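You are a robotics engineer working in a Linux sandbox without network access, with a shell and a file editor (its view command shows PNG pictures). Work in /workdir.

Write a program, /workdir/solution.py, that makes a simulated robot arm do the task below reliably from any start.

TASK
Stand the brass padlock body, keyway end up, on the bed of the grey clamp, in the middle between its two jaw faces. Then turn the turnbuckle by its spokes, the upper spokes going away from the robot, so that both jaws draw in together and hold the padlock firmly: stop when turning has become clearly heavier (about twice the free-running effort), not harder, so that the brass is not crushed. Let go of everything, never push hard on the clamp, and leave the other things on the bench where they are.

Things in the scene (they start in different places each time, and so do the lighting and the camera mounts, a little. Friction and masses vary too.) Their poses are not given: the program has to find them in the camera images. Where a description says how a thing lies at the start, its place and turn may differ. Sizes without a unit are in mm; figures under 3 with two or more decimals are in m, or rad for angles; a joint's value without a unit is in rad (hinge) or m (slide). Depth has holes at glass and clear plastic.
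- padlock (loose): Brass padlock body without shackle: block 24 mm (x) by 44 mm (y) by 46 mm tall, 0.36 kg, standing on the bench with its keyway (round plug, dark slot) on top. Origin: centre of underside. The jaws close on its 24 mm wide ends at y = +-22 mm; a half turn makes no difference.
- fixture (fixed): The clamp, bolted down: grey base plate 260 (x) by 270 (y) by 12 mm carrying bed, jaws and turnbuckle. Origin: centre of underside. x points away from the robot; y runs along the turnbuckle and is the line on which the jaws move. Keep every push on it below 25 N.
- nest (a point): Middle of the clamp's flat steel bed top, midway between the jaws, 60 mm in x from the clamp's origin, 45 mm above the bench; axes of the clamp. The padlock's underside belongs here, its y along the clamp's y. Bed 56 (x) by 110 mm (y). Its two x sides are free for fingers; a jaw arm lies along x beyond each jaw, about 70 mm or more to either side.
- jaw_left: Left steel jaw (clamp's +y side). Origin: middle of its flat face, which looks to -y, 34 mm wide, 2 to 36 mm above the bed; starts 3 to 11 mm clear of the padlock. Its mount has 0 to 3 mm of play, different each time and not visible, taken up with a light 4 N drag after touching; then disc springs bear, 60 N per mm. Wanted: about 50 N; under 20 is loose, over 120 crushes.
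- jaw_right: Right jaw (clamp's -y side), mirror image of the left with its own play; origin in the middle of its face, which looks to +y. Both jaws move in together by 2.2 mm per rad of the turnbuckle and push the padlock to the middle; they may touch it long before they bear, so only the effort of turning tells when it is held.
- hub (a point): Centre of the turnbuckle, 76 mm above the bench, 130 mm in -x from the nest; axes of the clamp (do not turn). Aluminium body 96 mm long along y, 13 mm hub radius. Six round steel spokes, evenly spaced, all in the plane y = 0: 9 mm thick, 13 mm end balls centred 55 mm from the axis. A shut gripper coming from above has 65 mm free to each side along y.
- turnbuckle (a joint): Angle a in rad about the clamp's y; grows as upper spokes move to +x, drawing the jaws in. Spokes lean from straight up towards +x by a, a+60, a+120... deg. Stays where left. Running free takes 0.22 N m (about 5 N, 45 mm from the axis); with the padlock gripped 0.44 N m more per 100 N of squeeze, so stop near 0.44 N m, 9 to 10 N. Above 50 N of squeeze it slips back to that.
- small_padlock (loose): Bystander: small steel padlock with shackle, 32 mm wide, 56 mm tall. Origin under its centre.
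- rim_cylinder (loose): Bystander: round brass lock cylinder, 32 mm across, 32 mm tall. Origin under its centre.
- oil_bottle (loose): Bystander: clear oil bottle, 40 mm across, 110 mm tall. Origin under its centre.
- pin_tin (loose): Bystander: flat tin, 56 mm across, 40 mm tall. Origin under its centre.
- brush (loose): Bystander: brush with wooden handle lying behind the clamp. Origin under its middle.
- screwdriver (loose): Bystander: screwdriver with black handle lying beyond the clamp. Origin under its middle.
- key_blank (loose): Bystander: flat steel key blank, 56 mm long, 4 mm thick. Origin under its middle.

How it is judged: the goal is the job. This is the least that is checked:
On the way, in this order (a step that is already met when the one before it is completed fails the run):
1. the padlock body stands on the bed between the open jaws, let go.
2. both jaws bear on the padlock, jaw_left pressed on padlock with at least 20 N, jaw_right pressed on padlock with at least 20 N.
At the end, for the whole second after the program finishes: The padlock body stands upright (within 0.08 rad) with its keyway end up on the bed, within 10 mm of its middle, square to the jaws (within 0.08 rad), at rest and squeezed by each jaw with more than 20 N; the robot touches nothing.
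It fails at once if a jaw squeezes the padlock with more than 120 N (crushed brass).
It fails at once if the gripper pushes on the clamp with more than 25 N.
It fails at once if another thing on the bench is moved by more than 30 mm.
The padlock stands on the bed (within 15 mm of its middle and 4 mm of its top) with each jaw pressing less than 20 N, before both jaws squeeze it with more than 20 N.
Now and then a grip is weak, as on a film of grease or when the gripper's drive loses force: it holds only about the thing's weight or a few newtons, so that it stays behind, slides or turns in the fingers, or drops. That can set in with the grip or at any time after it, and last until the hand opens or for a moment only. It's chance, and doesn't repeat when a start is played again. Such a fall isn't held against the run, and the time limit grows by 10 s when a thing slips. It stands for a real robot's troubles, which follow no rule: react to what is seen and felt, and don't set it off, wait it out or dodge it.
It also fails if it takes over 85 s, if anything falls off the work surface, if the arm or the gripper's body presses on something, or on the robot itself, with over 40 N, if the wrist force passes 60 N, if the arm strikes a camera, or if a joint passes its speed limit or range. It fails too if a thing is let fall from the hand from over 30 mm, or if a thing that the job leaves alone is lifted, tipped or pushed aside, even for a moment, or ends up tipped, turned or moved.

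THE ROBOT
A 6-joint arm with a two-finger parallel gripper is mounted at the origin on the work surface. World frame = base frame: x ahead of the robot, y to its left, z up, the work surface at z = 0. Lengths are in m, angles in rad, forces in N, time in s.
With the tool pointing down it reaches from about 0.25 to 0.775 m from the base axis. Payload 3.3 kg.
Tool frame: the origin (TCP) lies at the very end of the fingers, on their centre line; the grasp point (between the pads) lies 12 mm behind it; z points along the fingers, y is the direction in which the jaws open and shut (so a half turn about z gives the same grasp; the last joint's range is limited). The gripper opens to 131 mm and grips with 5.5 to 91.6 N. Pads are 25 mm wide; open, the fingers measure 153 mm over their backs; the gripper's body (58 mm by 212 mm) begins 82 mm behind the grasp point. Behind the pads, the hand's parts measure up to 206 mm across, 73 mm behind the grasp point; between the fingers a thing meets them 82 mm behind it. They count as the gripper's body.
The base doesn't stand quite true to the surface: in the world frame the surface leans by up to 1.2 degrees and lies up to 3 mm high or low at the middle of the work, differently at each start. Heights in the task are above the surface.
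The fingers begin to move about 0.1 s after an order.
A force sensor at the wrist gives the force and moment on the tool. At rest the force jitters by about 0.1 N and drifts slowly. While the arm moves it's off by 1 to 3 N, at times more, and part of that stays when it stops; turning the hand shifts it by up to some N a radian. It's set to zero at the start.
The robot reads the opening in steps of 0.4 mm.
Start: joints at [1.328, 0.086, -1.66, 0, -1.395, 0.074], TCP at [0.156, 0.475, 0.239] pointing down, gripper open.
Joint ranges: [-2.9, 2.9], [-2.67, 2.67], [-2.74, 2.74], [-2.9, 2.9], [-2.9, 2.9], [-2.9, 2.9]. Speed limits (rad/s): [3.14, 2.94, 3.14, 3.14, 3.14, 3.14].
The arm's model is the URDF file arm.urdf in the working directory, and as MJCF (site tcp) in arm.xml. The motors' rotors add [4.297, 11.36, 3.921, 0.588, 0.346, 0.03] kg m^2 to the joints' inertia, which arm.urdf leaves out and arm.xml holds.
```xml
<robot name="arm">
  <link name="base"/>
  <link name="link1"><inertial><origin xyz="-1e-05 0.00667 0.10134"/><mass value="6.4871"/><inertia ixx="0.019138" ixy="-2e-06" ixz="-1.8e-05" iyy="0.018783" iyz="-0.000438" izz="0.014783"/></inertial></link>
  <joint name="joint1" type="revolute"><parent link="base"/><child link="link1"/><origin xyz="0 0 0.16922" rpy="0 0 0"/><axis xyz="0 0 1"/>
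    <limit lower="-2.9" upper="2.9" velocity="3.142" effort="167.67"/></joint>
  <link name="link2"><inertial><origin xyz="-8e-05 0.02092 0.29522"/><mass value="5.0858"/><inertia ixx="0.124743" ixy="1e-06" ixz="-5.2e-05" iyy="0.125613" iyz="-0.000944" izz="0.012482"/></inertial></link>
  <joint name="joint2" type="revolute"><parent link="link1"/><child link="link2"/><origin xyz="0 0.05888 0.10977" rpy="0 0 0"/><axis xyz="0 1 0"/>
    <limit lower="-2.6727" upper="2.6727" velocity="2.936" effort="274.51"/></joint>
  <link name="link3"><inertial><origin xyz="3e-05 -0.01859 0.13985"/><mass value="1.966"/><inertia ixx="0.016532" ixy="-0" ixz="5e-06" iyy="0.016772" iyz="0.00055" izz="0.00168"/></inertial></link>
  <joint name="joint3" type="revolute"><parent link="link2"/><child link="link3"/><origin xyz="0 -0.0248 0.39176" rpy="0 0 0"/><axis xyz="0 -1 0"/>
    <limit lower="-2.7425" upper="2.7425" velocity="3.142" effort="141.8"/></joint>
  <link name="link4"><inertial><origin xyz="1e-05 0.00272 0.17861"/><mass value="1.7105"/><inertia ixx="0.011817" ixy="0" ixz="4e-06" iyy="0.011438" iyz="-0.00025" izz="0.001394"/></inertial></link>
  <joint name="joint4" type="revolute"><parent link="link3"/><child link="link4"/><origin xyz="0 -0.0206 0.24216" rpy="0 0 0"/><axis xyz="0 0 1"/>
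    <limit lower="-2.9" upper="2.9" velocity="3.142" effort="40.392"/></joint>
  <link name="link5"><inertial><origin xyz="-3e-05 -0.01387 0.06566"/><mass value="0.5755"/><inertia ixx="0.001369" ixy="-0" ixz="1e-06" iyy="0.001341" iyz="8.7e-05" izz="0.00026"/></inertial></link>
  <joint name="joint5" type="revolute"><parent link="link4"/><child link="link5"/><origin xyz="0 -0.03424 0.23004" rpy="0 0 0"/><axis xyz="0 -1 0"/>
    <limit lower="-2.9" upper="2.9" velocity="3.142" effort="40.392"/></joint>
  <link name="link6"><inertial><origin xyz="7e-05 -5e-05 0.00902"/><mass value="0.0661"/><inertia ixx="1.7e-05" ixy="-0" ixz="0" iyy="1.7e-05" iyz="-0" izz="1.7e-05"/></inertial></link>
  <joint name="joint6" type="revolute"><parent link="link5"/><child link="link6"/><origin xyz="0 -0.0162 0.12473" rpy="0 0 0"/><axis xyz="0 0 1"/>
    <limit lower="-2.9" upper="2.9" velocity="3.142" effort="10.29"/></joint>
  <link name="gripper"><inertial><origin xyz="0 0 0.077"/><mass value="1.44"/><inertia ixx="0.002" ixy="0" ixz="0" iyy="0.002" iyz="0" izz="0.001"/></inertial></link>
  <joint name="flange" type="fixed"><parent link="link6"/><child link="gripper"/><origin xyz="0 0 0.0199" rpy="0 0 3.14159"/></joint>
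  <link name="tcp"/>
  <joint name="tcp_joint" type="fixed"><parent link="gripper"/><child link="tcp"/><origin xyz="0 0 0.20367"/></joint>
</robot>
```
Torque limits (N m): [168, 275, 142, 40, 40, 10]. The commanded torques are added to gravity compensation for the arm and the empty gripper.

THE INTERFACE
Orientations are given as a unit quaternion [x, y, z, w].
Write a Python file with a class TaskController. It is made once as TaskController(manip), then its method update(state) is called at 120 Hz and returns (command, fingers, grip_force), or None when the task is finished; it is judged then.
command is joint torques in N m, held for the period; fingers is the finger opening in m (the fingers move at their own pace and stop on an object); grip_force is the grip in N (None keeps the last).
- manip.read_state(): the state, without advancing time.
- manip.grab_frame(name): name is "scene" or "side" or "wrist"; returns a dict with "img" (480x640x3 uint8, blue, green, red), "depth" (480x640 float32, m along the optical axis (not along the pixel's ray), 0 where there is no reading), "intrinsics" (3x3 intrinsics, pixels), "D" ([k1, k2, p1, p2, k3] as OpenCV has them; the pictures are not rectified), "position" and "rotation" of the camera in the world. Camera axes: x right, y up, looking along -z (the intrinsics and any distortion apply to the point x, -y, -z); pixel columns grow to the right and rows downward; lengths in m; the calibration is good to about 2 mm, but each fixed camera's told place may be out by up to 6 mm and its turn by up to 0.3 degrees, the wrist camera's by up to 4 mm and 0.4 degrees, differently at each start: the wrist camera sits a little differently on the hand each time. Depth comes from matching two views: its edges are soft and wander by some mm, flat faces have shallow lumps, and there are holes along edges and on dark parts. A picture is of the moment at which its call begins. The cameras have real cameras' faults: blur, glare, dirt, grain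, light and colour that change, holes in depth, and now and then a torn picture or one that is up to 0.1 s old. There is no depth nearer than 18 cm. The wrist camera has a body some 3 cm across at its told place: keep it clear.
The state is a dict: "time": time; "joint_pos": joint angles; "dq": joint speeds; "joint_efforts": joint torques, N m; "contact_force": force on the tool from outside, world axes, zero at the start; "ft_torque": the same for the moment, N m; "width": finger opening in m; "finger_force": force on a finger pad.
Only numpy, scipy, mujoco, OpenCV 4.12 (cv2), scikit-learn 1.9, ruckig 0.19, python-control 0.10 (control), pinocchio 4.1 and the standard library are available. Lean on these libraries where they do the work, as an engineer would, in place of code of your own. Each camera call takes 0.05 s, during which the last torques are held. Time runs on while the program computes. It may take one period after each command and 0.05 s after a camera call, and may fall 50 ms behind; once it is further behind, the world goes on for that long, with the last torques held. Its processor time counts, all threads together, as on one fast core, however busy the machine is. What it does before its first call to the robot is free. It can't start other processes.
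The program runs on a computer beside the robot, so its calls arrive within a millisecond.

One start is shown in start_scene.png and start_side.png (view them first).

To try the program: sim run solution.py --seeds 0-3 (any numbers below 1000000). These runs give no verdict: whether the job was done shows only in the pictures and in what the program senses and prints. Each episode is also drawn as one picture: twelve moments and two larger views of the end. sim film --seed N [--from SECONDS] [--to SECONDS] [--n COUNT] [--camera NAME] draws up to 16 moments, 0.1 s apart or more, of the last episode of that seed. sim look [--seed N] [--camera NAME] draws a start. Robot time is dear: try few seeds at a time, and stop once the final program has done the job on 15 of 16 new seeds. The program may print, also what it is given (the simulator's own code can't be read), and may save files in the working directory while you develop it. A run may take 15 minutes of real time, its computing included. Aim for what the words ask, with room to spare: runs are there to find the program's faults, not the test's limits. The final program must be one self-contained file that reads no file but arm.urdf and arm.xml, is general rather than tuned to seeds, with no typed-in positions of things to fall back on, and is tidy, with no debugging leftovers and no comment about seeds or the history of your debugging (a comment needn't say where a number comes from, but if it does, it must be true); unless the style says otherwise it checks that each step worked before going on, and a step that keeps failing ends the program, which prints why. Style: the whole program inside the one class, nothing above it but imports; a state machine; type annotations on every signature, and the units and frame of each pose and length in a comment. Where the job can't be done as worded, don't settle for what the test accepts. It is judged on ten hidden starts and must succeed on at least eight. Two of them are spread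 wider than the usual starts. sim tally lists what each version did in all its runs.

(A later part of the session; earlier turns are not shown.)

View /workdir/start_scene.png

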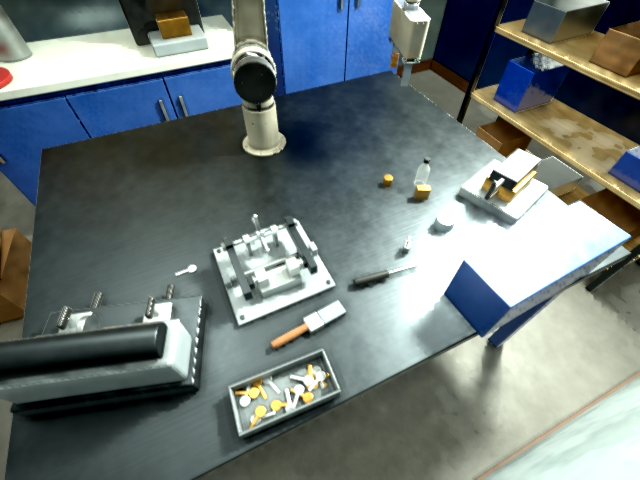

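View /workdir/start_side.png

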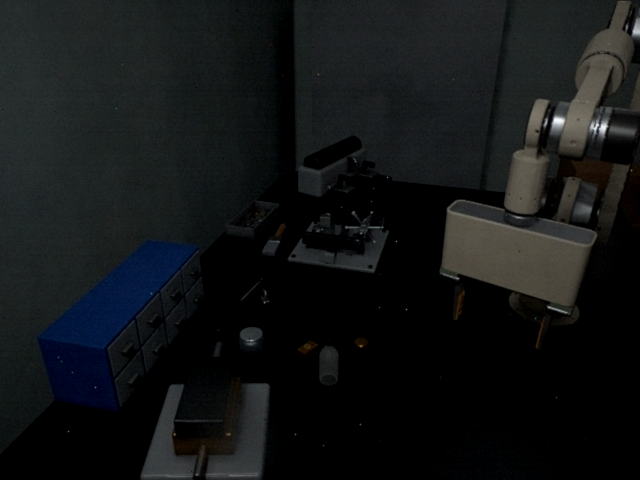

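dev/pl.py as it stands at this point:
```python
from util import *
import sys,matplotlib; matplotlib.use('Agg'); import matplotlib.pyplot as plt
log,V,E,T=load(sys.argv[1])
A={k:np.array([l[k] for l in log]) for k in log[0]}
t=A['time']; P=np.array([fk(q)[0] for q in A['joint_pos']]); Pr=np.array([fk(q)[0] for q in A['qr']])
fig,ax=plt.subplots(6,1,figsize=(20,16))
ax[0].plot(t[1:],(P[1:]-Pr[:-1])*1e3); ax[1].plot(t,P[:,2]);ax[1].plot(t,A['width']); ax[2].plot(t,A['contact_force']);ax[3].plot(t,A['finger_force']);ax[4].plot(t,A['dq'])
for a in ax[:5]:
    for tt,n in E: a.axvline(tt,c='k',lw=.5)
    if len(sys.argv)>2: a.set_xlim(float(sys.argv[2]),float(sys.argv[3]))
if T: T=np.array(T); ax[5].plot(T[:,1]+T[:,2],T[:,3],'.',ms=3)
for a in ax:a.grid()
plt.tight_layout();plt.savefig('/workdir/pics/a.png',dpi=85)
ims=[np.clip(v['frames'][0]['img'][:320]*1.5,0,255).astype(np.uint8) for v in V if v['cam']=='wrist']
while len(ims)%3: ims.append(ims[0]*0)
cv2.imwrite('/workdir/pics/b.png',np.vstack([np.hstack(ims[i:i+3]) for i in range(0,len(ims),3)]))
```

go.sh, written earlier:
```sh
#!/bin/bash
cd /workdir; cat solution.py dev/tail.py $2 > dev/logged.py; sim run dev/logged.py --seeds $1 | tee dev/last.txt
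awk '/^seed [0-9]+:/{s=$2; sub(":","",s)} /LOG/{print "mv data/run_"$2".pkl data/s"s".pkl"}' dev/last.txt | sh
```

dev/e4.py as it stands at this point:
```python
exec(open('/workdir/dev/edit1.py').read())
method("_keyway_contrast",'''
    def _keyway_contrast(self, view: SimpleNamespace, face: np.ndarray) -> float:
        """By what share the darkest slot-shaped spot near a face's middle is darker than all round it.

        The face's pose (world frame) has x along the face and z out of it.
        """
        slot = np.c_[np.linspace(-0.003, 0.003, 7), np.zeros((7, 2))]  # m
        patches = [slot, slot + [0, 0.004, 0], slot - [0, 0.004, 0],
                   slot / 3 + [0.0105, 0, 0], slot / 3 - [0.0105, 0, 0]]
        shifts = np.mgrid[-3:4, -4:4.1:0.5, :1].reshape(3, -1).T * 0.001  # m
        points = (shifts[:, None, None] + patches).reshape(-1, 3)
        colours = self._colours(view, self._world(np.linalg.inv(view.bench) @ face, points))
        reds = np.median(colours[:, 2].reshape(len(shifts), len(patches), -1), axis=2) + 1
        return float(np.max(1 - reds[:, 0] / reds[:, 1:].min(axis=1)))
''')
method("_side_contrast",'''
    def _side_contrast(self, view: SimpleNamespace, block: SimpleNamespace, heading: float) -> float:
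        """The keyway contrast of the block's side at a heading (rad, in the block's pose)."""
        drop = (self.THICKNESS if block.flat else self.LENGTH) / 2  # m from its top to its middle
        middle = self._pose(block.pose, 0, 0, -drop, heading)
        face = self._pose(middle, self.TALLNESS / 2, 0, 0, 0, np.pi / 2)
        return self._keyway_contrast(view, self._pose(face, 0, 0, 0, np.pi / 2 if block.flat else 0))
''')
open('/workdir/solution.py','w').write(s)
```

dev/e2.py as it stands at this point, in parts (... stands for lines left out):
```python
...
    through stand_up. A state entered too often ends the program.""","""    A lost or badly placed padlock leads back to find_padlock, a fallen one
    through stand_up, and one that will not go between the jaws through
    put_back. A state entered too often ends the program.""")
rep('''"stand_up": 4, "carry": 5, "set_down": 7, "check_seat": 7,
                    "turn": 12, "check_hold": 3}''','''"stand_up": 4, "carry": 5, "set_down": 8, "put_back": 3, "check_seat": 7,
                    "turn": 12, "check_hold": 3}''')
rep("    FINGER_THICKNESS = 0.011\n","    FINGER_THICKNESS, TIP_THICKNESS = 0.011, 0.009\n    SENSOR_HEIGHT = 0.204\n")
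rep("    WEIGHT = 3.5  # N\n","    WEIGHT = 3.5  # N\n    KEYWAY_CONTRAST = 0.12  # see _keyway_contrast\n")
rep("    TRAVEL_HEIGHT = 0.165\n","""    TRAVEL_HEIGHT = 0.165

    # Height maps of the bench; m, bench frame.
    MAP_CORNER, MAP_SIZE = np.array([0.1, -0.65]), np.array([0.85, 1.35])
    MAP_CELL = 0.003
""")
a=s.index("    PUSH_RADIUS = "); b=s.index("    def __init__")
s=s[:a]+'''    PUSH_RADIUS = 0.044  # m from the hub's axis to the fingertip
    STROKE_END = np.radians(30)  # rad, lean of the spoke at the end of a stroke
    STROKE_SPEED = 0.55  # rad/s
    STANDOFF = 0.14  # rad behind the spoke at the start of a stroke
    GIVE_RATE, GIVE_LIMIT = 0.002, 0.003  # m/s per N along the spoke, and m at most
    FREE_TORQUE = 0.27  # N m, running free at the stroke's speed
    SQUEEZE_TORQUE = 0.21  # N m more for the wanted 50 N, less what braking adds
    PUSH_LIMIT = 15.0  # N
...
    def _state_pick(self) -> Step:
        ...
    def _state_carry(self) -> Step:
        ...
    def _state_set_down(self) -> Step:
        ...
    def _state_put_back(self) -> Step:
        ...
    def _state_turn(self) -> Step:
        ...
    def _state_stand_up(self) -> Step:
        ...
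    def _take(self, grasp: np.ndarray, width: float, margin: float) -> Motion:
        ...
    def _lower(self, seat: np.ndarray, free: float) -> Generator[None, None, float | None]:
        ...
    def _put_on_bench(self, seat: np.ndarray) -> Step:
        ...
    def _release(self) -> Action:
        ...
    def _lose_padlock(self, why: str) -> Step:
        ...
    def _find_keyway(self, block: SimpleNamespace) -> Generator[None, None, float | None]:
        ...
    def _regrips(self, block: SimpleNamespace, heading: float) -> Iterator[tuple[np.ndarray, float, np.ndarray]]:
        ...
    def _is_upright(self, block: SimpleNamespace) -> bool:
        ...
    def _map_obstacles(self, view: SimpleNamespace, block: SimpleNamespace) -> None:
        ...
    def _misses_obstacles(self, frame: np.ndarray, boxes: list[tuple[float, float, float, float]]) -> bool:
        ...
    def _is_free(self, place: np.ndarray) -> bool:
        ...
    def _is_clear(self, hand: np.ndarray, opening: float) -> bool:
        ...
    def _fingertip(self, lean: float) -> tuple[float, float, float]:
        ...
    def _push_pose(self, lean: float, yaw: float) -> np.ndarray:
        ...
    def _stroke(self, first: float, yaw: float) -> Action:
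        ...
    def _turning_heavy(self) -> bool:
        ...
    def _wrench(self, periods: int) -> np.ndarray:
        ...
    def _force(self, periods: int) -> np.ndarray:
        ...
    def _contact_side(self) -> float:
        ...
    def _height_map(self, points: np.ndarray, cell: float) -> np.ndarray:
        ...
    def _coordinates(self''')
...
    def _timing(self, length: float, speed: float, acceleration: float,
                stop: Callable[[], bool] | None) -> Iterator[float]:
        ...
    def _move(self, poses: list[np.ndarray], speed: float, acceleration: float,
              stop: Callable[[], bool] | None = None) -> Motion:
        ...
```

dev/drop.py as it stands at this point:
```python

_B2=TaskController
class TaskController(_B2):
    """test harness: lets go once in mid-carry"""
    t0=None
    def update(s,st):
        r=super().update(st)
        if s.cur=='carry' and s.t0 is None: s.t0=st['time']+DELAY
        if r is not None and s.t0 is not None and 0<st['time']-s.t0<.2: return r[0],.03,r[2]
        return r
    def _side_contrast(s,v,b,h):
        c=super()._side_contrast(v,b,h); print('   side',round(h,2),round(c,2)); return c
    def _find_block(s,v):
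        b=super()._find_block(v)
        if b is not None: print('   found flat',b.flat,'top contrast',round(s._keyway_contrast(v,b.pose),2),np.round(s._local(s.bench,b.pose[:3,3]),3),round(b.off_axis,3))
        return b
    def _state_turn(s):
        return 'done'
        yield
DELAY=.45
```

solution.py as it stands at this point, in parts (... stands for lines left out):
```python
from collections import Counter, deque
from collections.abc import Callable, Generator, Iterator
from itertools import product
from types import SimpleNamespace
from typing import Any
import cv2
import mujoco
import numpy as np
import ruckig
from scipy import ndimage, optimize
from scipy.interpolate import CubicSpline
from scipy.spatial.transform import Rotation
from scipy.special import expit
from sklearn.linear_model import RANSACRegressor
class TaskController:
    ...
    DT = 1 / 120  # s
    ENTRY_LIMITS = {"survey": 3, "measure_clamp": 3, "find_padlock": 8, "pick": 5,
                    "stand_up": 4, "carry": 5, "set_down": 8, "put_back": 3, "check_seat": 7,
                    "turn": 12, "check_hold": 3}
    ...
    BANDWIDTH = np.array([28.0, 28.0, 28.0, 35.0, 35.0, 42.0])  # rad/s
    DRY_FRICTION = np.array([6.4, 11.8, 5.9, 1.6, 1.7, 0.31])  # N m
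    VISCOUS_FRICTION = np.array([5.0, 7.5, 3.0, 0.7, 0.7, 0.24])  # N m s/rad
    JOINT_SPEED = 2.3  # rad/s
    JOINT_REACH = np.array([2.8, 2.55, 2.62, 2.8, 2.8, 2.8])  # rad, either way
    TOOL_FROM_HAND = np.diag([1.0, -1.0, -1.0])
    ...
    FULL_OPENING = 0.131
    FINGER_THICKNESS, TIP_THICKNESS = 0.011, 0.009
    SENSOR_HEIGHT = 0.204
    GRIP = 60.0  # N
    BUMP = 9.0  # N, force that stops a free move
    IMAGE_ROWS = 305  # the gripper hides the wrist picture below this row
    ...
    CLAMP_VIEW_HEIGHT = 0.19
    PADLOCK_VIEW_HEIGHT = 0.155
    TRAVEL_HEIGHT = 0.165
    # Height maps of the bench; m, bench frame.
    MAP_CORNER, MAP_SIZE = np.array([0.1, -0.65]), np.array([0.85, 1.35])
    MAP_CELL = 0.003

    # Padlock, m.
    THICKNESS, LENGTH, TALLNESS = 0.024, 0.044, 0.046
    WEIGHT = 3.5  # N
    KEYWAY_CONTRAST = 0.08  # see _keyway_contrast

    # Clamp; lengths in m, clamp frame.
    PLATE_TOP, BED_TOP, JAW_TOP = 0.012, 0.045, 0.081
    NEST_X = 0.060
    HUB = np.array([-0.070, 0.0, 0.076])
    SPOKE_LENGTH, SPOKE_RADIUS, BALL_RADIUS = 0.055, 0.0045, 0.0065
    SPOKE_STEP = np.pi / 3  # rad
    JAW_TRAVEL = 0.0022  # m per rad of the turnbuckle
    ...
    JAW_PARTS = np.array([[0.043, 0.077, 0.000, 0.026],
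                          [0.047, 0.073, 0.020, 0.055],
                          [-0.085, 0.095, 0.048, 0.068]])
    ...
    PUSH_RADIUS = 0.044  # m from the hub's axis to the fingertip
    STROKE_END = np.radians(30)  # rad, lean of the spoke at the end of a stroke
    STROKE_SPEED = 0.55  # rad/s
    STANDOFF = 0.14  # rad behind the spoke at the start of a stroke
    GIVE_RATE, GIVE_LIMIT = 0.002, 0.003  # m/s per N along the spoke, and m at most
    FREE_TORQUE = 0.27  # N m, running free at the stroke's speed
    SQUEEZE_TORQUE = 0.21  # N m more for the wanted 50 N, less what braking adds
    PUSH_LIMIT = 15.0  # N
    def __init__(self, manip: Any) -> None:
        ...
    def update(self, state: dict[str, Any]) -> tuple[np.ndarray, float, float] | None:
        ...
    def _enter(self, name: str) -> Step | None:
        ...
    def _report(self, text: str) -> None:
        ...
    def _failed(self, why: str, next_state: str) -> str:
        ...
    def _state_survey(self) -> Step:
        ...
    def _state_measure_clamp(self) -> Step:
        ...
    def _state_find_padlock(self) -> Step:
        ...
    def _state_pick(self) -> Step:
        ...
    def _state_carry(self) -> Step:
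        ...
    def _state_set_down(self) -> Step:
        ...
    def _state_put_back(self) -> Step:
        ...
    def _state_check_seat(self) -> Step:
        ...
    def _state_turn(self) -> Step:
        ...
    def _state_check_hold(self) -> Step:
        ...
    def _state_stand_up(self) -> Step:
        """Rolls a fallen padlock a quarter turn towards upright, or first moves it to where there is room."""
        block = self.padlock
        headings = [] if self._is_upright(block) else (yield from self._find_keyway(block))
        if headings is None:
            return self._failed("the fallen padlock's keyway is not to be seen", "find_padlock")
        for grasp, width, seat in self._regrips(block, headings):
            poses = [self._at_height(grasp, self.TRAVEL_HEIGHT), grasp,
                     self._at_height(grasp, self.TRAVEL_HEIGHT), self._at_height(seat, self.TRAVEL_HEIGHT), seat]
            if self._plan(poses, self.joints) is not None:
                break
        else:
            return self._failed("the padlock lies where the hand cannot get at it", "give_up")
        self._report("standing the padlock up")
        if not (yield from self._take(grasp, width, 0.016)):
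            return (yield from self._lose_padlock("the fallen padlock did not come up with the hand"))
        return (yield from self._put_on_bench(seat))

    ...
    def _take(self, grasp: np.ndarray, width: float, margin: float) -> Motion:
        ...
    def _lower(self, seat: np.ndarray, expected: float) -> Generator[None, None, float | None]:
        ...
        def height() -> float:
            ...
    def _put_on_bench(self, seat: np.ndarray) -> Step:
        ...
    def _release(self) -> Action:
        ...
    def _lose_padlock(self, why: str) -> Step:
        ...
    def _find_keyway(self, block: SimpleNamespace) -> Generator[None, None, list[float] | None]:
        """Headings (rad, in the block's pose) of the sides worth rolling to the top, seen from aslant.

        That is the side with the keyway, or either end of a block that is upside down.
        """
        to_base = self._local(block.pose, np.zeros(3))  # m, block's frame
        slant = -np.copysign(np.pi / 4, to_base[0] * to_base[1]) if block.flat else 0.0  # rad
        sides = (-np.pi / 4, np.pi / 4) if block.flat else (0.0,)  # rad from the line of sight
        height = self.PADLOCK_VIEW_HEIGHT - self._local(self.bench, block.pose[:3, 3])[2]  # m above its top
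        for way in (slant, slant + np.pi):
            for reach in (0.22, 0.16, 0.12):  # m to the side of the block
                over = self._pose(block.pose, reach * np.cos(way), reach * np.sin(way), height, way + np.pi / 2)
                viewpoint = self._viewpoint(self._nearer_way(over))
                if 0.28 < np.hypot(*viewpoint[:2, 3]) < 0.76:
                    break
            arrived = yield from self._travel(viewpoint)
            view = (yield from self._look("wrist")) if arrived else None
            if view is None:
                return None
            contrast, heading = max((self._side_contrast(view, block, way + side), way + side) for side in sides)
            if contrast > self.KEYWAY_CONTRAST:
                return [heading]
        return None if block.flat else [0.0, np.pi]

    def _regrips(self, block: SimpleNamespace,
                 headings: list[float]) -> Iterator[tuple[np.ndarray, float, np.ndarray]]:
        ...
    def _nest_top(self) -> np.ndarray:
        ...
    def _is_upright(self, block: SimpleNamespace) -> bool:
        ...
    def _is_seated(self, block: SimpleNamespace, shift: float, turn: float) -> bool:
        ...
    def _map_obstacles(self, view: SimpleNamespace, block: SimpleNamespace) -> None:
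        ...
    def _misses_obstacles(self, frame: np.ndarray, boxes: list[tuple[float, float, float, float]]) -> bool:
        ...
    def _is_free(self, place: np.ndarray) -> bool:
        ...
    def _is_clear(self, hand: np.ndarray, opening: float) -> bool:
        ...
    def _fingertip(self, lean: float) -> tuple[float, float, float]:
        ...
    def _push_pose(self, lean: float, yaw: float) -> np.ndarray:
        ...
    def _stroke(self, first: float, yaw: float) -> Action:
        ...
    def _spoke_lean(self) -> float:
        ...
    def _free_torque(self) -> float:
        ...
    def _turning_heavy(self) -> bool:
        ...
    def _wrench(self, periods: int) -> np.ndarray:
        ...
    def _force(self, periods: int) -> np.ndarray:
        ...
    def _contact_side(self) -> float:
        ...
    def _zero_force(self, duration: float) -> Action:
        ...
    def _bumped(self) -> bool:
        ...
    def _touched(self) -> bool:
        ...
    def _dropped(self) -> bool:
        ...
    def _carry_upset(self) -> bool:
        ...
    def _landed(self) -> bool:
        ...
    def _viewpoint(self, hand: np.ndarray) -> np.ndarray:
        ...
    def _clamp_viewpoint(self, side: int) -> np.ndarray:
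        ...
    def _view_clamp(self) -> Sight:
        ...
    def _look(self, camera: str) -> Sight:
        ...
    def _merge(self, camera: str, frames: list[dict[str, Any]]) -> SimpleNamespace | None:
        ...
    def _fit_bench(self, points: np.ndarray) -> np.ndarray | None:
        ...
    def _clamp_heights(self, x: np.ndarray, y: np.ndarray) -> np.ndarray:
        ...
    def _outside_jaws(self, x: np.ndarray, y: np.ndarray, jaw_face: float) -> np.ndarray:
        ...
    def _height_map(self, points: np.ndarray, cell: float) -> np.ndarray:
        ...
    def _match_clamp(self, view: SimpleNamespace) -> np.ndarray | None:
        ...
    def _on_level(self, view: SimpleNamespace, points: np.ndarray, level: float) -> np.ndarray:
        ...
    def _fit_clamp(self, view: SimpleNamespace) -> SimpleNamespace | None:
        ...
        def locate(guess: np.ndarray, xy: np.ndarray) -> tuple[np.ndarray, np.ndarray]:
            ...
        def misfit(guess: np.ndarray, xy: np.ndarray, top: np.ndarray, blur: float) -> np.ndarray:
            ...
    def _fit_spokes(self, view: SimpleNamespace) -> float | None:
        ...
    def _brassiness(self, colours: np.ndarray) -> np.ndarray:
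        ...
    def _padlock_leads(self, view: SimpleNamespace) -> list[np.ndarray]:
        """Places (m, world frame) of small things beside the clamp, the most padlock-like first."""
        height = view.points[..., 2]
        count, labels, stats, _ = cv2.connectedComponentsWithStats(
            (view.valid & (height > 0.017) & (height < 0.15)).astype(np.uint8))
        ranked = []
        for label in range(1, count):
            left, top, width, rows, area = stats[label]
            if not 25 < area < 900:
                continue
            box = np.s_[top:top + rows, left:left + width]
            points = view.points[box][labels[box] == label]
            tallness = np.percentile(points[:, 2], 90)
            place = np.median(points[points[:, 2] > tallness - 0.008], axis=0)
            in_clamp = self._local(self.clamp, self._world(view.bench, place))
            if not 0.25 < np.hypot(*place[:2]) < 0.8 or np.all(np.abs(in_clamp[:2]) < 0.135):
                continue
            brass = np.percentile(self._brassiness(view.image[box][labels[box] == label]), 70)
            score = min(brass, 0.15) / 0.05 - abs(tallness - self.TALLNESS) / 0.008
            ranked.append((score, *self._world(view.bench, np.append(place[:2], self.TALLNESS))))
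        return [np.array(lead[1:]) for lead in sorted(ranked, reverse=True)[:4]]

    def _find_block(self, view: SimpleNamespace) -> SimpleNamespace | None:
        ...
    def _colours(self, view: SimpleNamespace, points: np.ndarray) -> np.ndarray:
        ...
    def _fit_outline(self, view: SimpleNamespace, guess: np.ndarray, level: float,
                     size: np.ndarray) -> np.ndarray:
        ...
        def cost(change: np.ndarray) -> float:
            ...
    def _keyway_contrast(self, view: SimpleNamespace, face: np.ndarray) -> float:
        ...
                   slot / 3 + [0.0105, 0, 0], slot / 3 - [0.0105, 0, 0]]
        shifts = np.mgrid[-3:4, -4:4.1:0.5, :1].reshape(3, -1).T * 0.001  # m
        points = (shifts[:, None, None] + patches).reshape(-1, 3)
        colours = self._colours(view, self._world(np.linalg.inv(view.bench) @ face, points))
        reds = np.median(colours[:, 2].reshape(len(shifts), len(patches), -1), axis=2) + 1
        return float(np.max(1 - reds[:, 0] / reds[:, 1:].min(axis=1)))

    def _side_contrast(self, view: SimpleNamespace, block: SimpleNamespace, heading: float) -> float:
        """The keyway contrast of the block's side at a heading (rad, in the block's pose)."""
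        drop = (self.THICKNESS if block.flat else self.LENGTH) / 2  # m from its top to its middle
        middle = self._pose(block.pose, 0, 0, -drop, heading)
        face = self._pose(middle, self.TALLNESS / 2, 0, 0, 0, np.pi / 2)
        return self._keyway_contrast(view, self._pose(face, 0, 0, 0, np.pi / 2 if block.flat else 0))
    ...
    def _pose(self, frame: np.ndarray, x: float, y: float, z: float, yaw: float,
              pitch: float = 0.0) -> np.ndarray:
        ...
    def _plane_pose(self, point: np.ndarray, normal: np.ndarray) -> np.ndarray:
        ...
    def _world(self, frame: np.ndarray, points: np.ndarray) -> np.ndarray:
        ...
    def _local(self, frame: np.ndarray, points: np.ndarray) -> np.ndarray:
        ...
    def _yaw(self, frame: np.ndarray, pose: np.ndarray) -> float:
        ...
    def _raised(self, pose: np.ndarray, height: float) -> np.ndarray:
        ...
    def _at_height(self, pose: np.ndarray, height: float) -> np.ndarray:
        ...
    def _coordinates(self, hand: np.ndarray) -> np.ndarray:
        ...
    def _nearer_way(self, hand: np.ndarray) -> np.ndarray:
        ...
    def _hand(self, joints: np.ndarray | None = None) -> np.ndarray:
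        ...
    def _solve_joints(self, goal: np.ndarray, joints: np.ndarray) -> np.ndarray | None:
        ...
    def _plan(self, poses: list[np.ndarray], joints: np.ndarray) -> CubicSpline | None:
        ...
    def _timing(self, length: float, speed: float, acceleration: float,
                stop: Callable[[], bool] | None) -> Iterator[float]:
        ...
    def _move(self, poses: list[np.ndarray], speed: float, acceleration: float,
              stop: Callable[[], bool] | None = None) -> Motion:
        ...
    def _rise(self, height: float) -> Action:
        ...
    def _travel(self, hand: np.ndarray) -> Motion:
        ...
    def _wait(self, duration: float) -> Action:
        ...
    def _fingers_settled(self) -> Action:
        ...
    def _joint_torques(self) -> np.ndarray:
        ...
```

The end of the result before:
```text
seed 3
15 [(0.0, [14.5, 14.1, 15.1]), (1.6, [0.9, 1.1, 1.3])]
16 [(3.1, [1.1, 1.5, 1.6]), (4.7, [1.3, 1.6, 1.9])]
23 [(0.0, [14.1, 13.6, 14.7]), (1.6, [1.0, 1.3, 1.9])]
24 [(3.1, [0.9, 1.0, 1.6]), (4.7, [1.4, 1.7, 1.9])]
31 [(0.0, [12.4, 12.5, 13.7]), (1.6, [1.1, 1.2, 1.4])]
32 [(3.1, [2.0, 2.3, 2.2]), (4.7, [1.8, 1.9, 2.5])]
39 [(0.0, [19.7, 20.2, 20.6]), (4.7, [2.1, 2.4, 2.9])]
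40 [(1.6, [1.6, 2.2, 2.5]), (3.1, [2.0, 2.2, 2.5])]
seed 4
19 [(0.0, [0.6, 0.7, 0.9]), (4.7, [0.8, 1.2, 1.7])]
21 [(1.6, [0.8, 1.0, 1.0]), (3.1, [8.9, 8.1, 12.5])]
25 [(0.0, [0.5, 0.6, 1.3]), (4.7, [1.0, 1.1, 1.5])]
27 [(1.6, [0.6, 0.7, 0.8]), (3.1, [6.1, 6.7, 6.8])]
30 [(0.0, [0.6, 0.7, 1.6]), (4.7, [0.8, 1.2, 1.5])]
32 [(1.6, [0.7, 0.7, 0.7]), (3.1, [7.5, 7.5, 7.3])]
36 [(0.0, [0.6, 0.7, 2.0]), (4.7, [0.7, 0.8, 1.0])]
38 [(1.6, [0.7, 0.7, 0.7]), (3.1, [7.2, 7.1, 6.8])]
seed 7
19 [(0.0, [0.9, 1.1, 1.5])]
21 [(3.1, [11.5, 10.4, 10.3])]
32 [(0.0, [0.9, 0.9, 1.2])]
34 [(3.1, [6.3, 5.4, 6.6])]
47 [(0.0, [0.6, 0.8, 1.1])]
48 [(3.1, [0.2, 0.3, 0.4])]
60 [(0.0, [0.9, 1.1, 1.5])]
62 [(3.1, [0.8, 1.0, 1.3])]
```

```bash
cd /workdir; cat > dev/e6.py <<'E'
exec(open('/workdir/dev/edit1.py').read())
rep("    KEYWAY_CONTRAST = 0.08  # see _keyway_contrast\n","    KEYWAY_CONTRAST = 0.12  # see _keyway_contrast\n    KEYWAY_ROUGHNESS = 0.038  # see _side_roughness\n")
method("_side_contrast",'''
    def _side_roughness(self, view: SimpleNamespace, block: SimpleNamespace, heading: float) -> float:
        """How mottled the middle of the block's side at a heading (rad, in the block's pose) looks.

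        Seen from aslant the slot is too thin to make out, but the plug mottles its
        side, while a plain side shades evenly.
        """
        along, across = np.mgrid[-12:13, -3:4].reshape(2, -1) * 0.001  # m
        y, z = (along, across - self.THICKNESS / 2) if block.flat else (across, along - self.LENGTH / 2)
        side = np.linalg.inv(view.bench) @ self._pose(block.pose, 0, 0, 0, heading)
        points = self._world(side, np.c_[np.full_like(y, self.TALLNESS / 2), y, z])
        shades = self._colours(view, points).sum(axis=1).reshape(25, 7)
        even = np.vander(np.arange(25), 3) @ np.polyfit(np.arange(25), shades, 2)
        return float(np.std(shades - even) / (shades.mean() + 1))
''')
rep('''            contrast, heading = max((self._side_contrast(view, block, way + side), way + side) for side in sides)
            if contrast > self.KEYWAY_CONTRAST:''','''            roughness, heading = max((self._side_roughness(view, block, way + side), way + side) for side in sides)
            if roughness > self.KEYWAY_ROUGHNESS:''')
rep('''        if headings is None:
''','''        if headings is None:
            self.leads = [block.pose[:3, 3]]
''')
rep('''            score = min(brass, 0.15) / 0.05 - abs(tallness - self.TALLNESS) / 0.008
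''','''            expected = [self.TALLNESS, self.THICKNESS] if self.maybe_fallen else [self.TALLNESS]  # m
            score = min(brass, 0.15) / 0.05 - np.abs(tallness - expected).min() / 0.008
''')
open('/workdir/solution.py','w').write(s)
E
python dev/e6.py
for f in dev/lay_f.py dev/lay_e.py dev/drop.py; do sed -i 's/_side_contrast/_side_roughness/g; s/round(c,2)/round(c,3)/' $f; done
python - <<'E'
s=open('/workdir/dev/drop.py').read().replace("    def _state_turn(s):\n        return 'done'\n        yield\n","");open('/workdir/dev/drop.py','w').write(s)
E
dev/go.sh 4 dev/lay_f.py; dev/go.sh 3,8,9 dev/drop.py
```

```text
seed 4: ran (47.03 s, 0.34 s of it while the program computed)
  peaks (forces smoothed over 0.04 s; joint_speed as a share of its limit): {'wrist_N': 7.0, 'joint_speed': 0.73}
  printed:
    LOG 18787289_570
      4.9 s: clamp found, jaws 54.9 mm apart
       found flat False top contrast 0.51 [0.447 0.365 0.046] 0.004
    lay True
     16.5 s: the padlock is out of the hand, to be gripped afresh
       found flat True top contrast -0.0 [0.448 0.365 0.024] 0.002
       side -1.57 0.008
       side 0.0 0.006
       side 1.57 0.008
       side 3.14 0.088
     21.2 s: standing the padlock up
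     30.5 s: the padlock is out of the hand, to be gripped afresh
       found flat False top contrast 0.49 [0.447 0.365 0.046] 0.001
       block in clamp [ 0.5  1.1 -0.2] 0.1 key 0.49 err [ 0.1 -0.1 -0. ] spoke 0.17576166151721306 0.0
       found flat False top contrast 0.49 [ 0.607 -0.061  0.091] 0.036
        survey@0.0 measure_clamp@0.3 find_padlock@4.9 pick@6.5 find_padlock@16.5 stand_up@17.6 find_padlock@30.5 pick@31.6 carry@36.0 set_down@38.2 check_seat@44.6 turn@45.5 done@45.5
seed 4 drawn, picture: /workdir/pics/film_22_4.png
1 run
seed 3: ran (44.85 s, 0.33 s of it while the program computed)
  peaks (forces smoothed over 0.04 s; joint_speed as a share of its limit): {'wrist_N': 8.86, 'joint_speed': 0.73}
  printed:
    LOG 18858692_1456
      4.9 s: clamp found, jaws 53.2 mm apart
       found flat False top contrast 0.53 [0.543 0.164 0.046] 0.005
     11.4 s: the padlock slipped out on the way
       found flat False top contrast 0.53 [0.549 0.045 0.046] 0.007
       block in clamp [ 0.8  0.4 -0.2] -0.5 key 0.5 err [-0.5  0.1 -0. ] spoke -0.45486898231230183 0.0
       found flat False top contrast 0.5 [ 0.56  -0.144  0.091] 0.037
     42.2 s: turned 3.59 rad; the effort rose from 0.25 to 0.46 N m
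       block in clamp [ 0.9 -0.2 -0.2] -0.0 key 0.49 err [-0.5  0.1 -0. ] spoke 0.002584127716174517 -1.048803169141818
       found flat False top contrast 0.49 [ 0.56  -0.144  0.091] 0.037
     43.3 s: the padlock is held
        survey@0.0 measure_clamp@0.3 find_padlock@4.9 pick@6.3 carry@10.2 find_padlock@11.4 pick@12.2 carry@16.1 set_down@17.3 check_seat@23.6 turn@24.6 turn@29.3 turn@34.0 turn@38.6 check_hold@42.2 done@43.3
seed 8: stopped at 95.01 s: out of time (95.01 s, 0.91 s of it while the program computed)
  peaks (forces smoothed over 0.04 s; joint_speed as a share of its limit): {'wrist_N': 33.37, 'joint_speed': 0.86}
  printed:
    LOG 18858744_1457
      4.8 s: clamp found, jaws 55.3 mm apart
       found flat False top contrast 0.53 [0.533 0.202 0.046] 0.009
     11.0 s: the padlock slipped out on the way
     11.9 s: the padlock is not where it was looked for
       found flat False top contrast -0.0 [0.55  0.292 0.045] 0.012
       side 0.0 0.01
       side 3.14 0.008
     16.4 s: standing the padlock up
     29.7 s: the padlock is out of the hand, to be gripped afresh
       found flat False top contrast 0.0 [0.552 0.292 0.044] 0.003
       side 0.0 0.094
     32.7 s: standing the padlock up
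     42.8 s: the padlock is out of the hand, to be gripped afresh
       found flat False top contrast 0.0 [0.551 0.292 0.044] 0.0
       side 0.0 0.007
       side 3.14 0.105
     46.7 s: standing the padlock up
     60.8 s: the padlock is out of the hand, to be gripped afresh
       found flat False top contrast 0.55 [0.554 0.294 0.046] 0.004
       block in clamp [ 0.5  0.1 -0.5] -0.1 key 0.51 err [-1.4  0.3  0. ] spoke -0.11318252288722443 0.0
       found flat False top contrast 0.51 [ 0.601 -0.028  0.091] 0.035
        survey@0.0 measure_clamp@0.3 find_padlock@4.8 pick@6.0 carry@9.9 find_padlock@11.0 find_padlock@11.9 stand_up@13.4 find_padlock@29.7 stand_up@31.2 find_padlock@42.8 stand_up@43.7 find_padlock@60.8 pick@62.3 carry@66.1 set_down@68.0 check_seat@74.3 turn@75.3 turn@79.2
seed 9: ran (75.1 s, 0.47 s of it while the program computed)
  peaks (forces smoothed over 0.04 s; joint_speed as a share of its limit): {'wrist_N': 9.92, 'joint_speed': 0.73}
  printed:
    LOG 18858926_1458
      5.0 s: clamp found, jaws 55.3 mm apart
       found flat False top contrast 0.44 [0.55  0.247 0.046] 0.005
     11.4 s: the padlock slipped out on the way
       found flat False top contrast -0.03 [0.613 0.066 0.044] 0.064
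       found flat False top contrast -0.03 [0.613 0.066 0.044] 0.001
       side 0.0 0.006
       side 3.14 0.103
     16.5 s: standing the padlock up
     26.0 s: the padlock is out of the hand, to be gripped afresh
       found flat False top contrast -0.02 [0.55  0.247 0.044] 0.002
       side 0.0 0.009
       side 3.14 0.046
     30.1 s: standing the padlock up
     39.9 s: the padlock is out of the hand, to be gripped afresh
       found flat False top contrast 0.4 [0.55  0.246 0.046] 0.0
       block in clamp [-0.9  0.1  0.2] 0.1 key 0.45 err [ 0.2 -2.3 -0. ] spoke 0.3982224112848636 0.0
       found flat False top contrast 0.45 [ 0.694 -0.087  0.091] 0.034
     72.3 s: turned 3.87 rad; the effort rose from 0.25 to 0.47 N m
       block in clamp [-0.9  1.   0.2] -0.1 key 0.36 err [ 0.2 -2.3 -0. ] spoke 0.048548192149499035 -0.9646703102784211
       found flat False top contrast 0.36 [ 0.694 -0.086  0.091] 0.034
     73.4 s: the padlock is held
        survey@0.0 measure_clamp@0.3 find_padlock@5.0 pick@6.4 carry@10.3 find_padlock@11.4 stand_up@13.2 find_padlock@26.0 stand_up@26.8 find_padlock@39.9 pick@40.9 carry@44.8 set_down@46.7 check_seat@53.0 turn@53.9 turn@59.3 turn@63.9 turn@68.6 check_hold@72.3 done@73.4
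seed 3 drawn, picture: /workdir/pics/film_25_3.png
seed 8 drawn, picture: /workdir/pics/film_25_8.png
seed 9 drawn, picture: /workdir/pics/film_25_9.png
3 run
```

```bash
cd /workdir/dev; python pl.py 8 9 62; sim film --seed 8 --from 10.4 --to 12 --n 12 --camera side
```

View /workdir/pics/a.png

View /workdir/pics/b.png

```text
picture: /workdir/dev/pics/part_0_8.png
```

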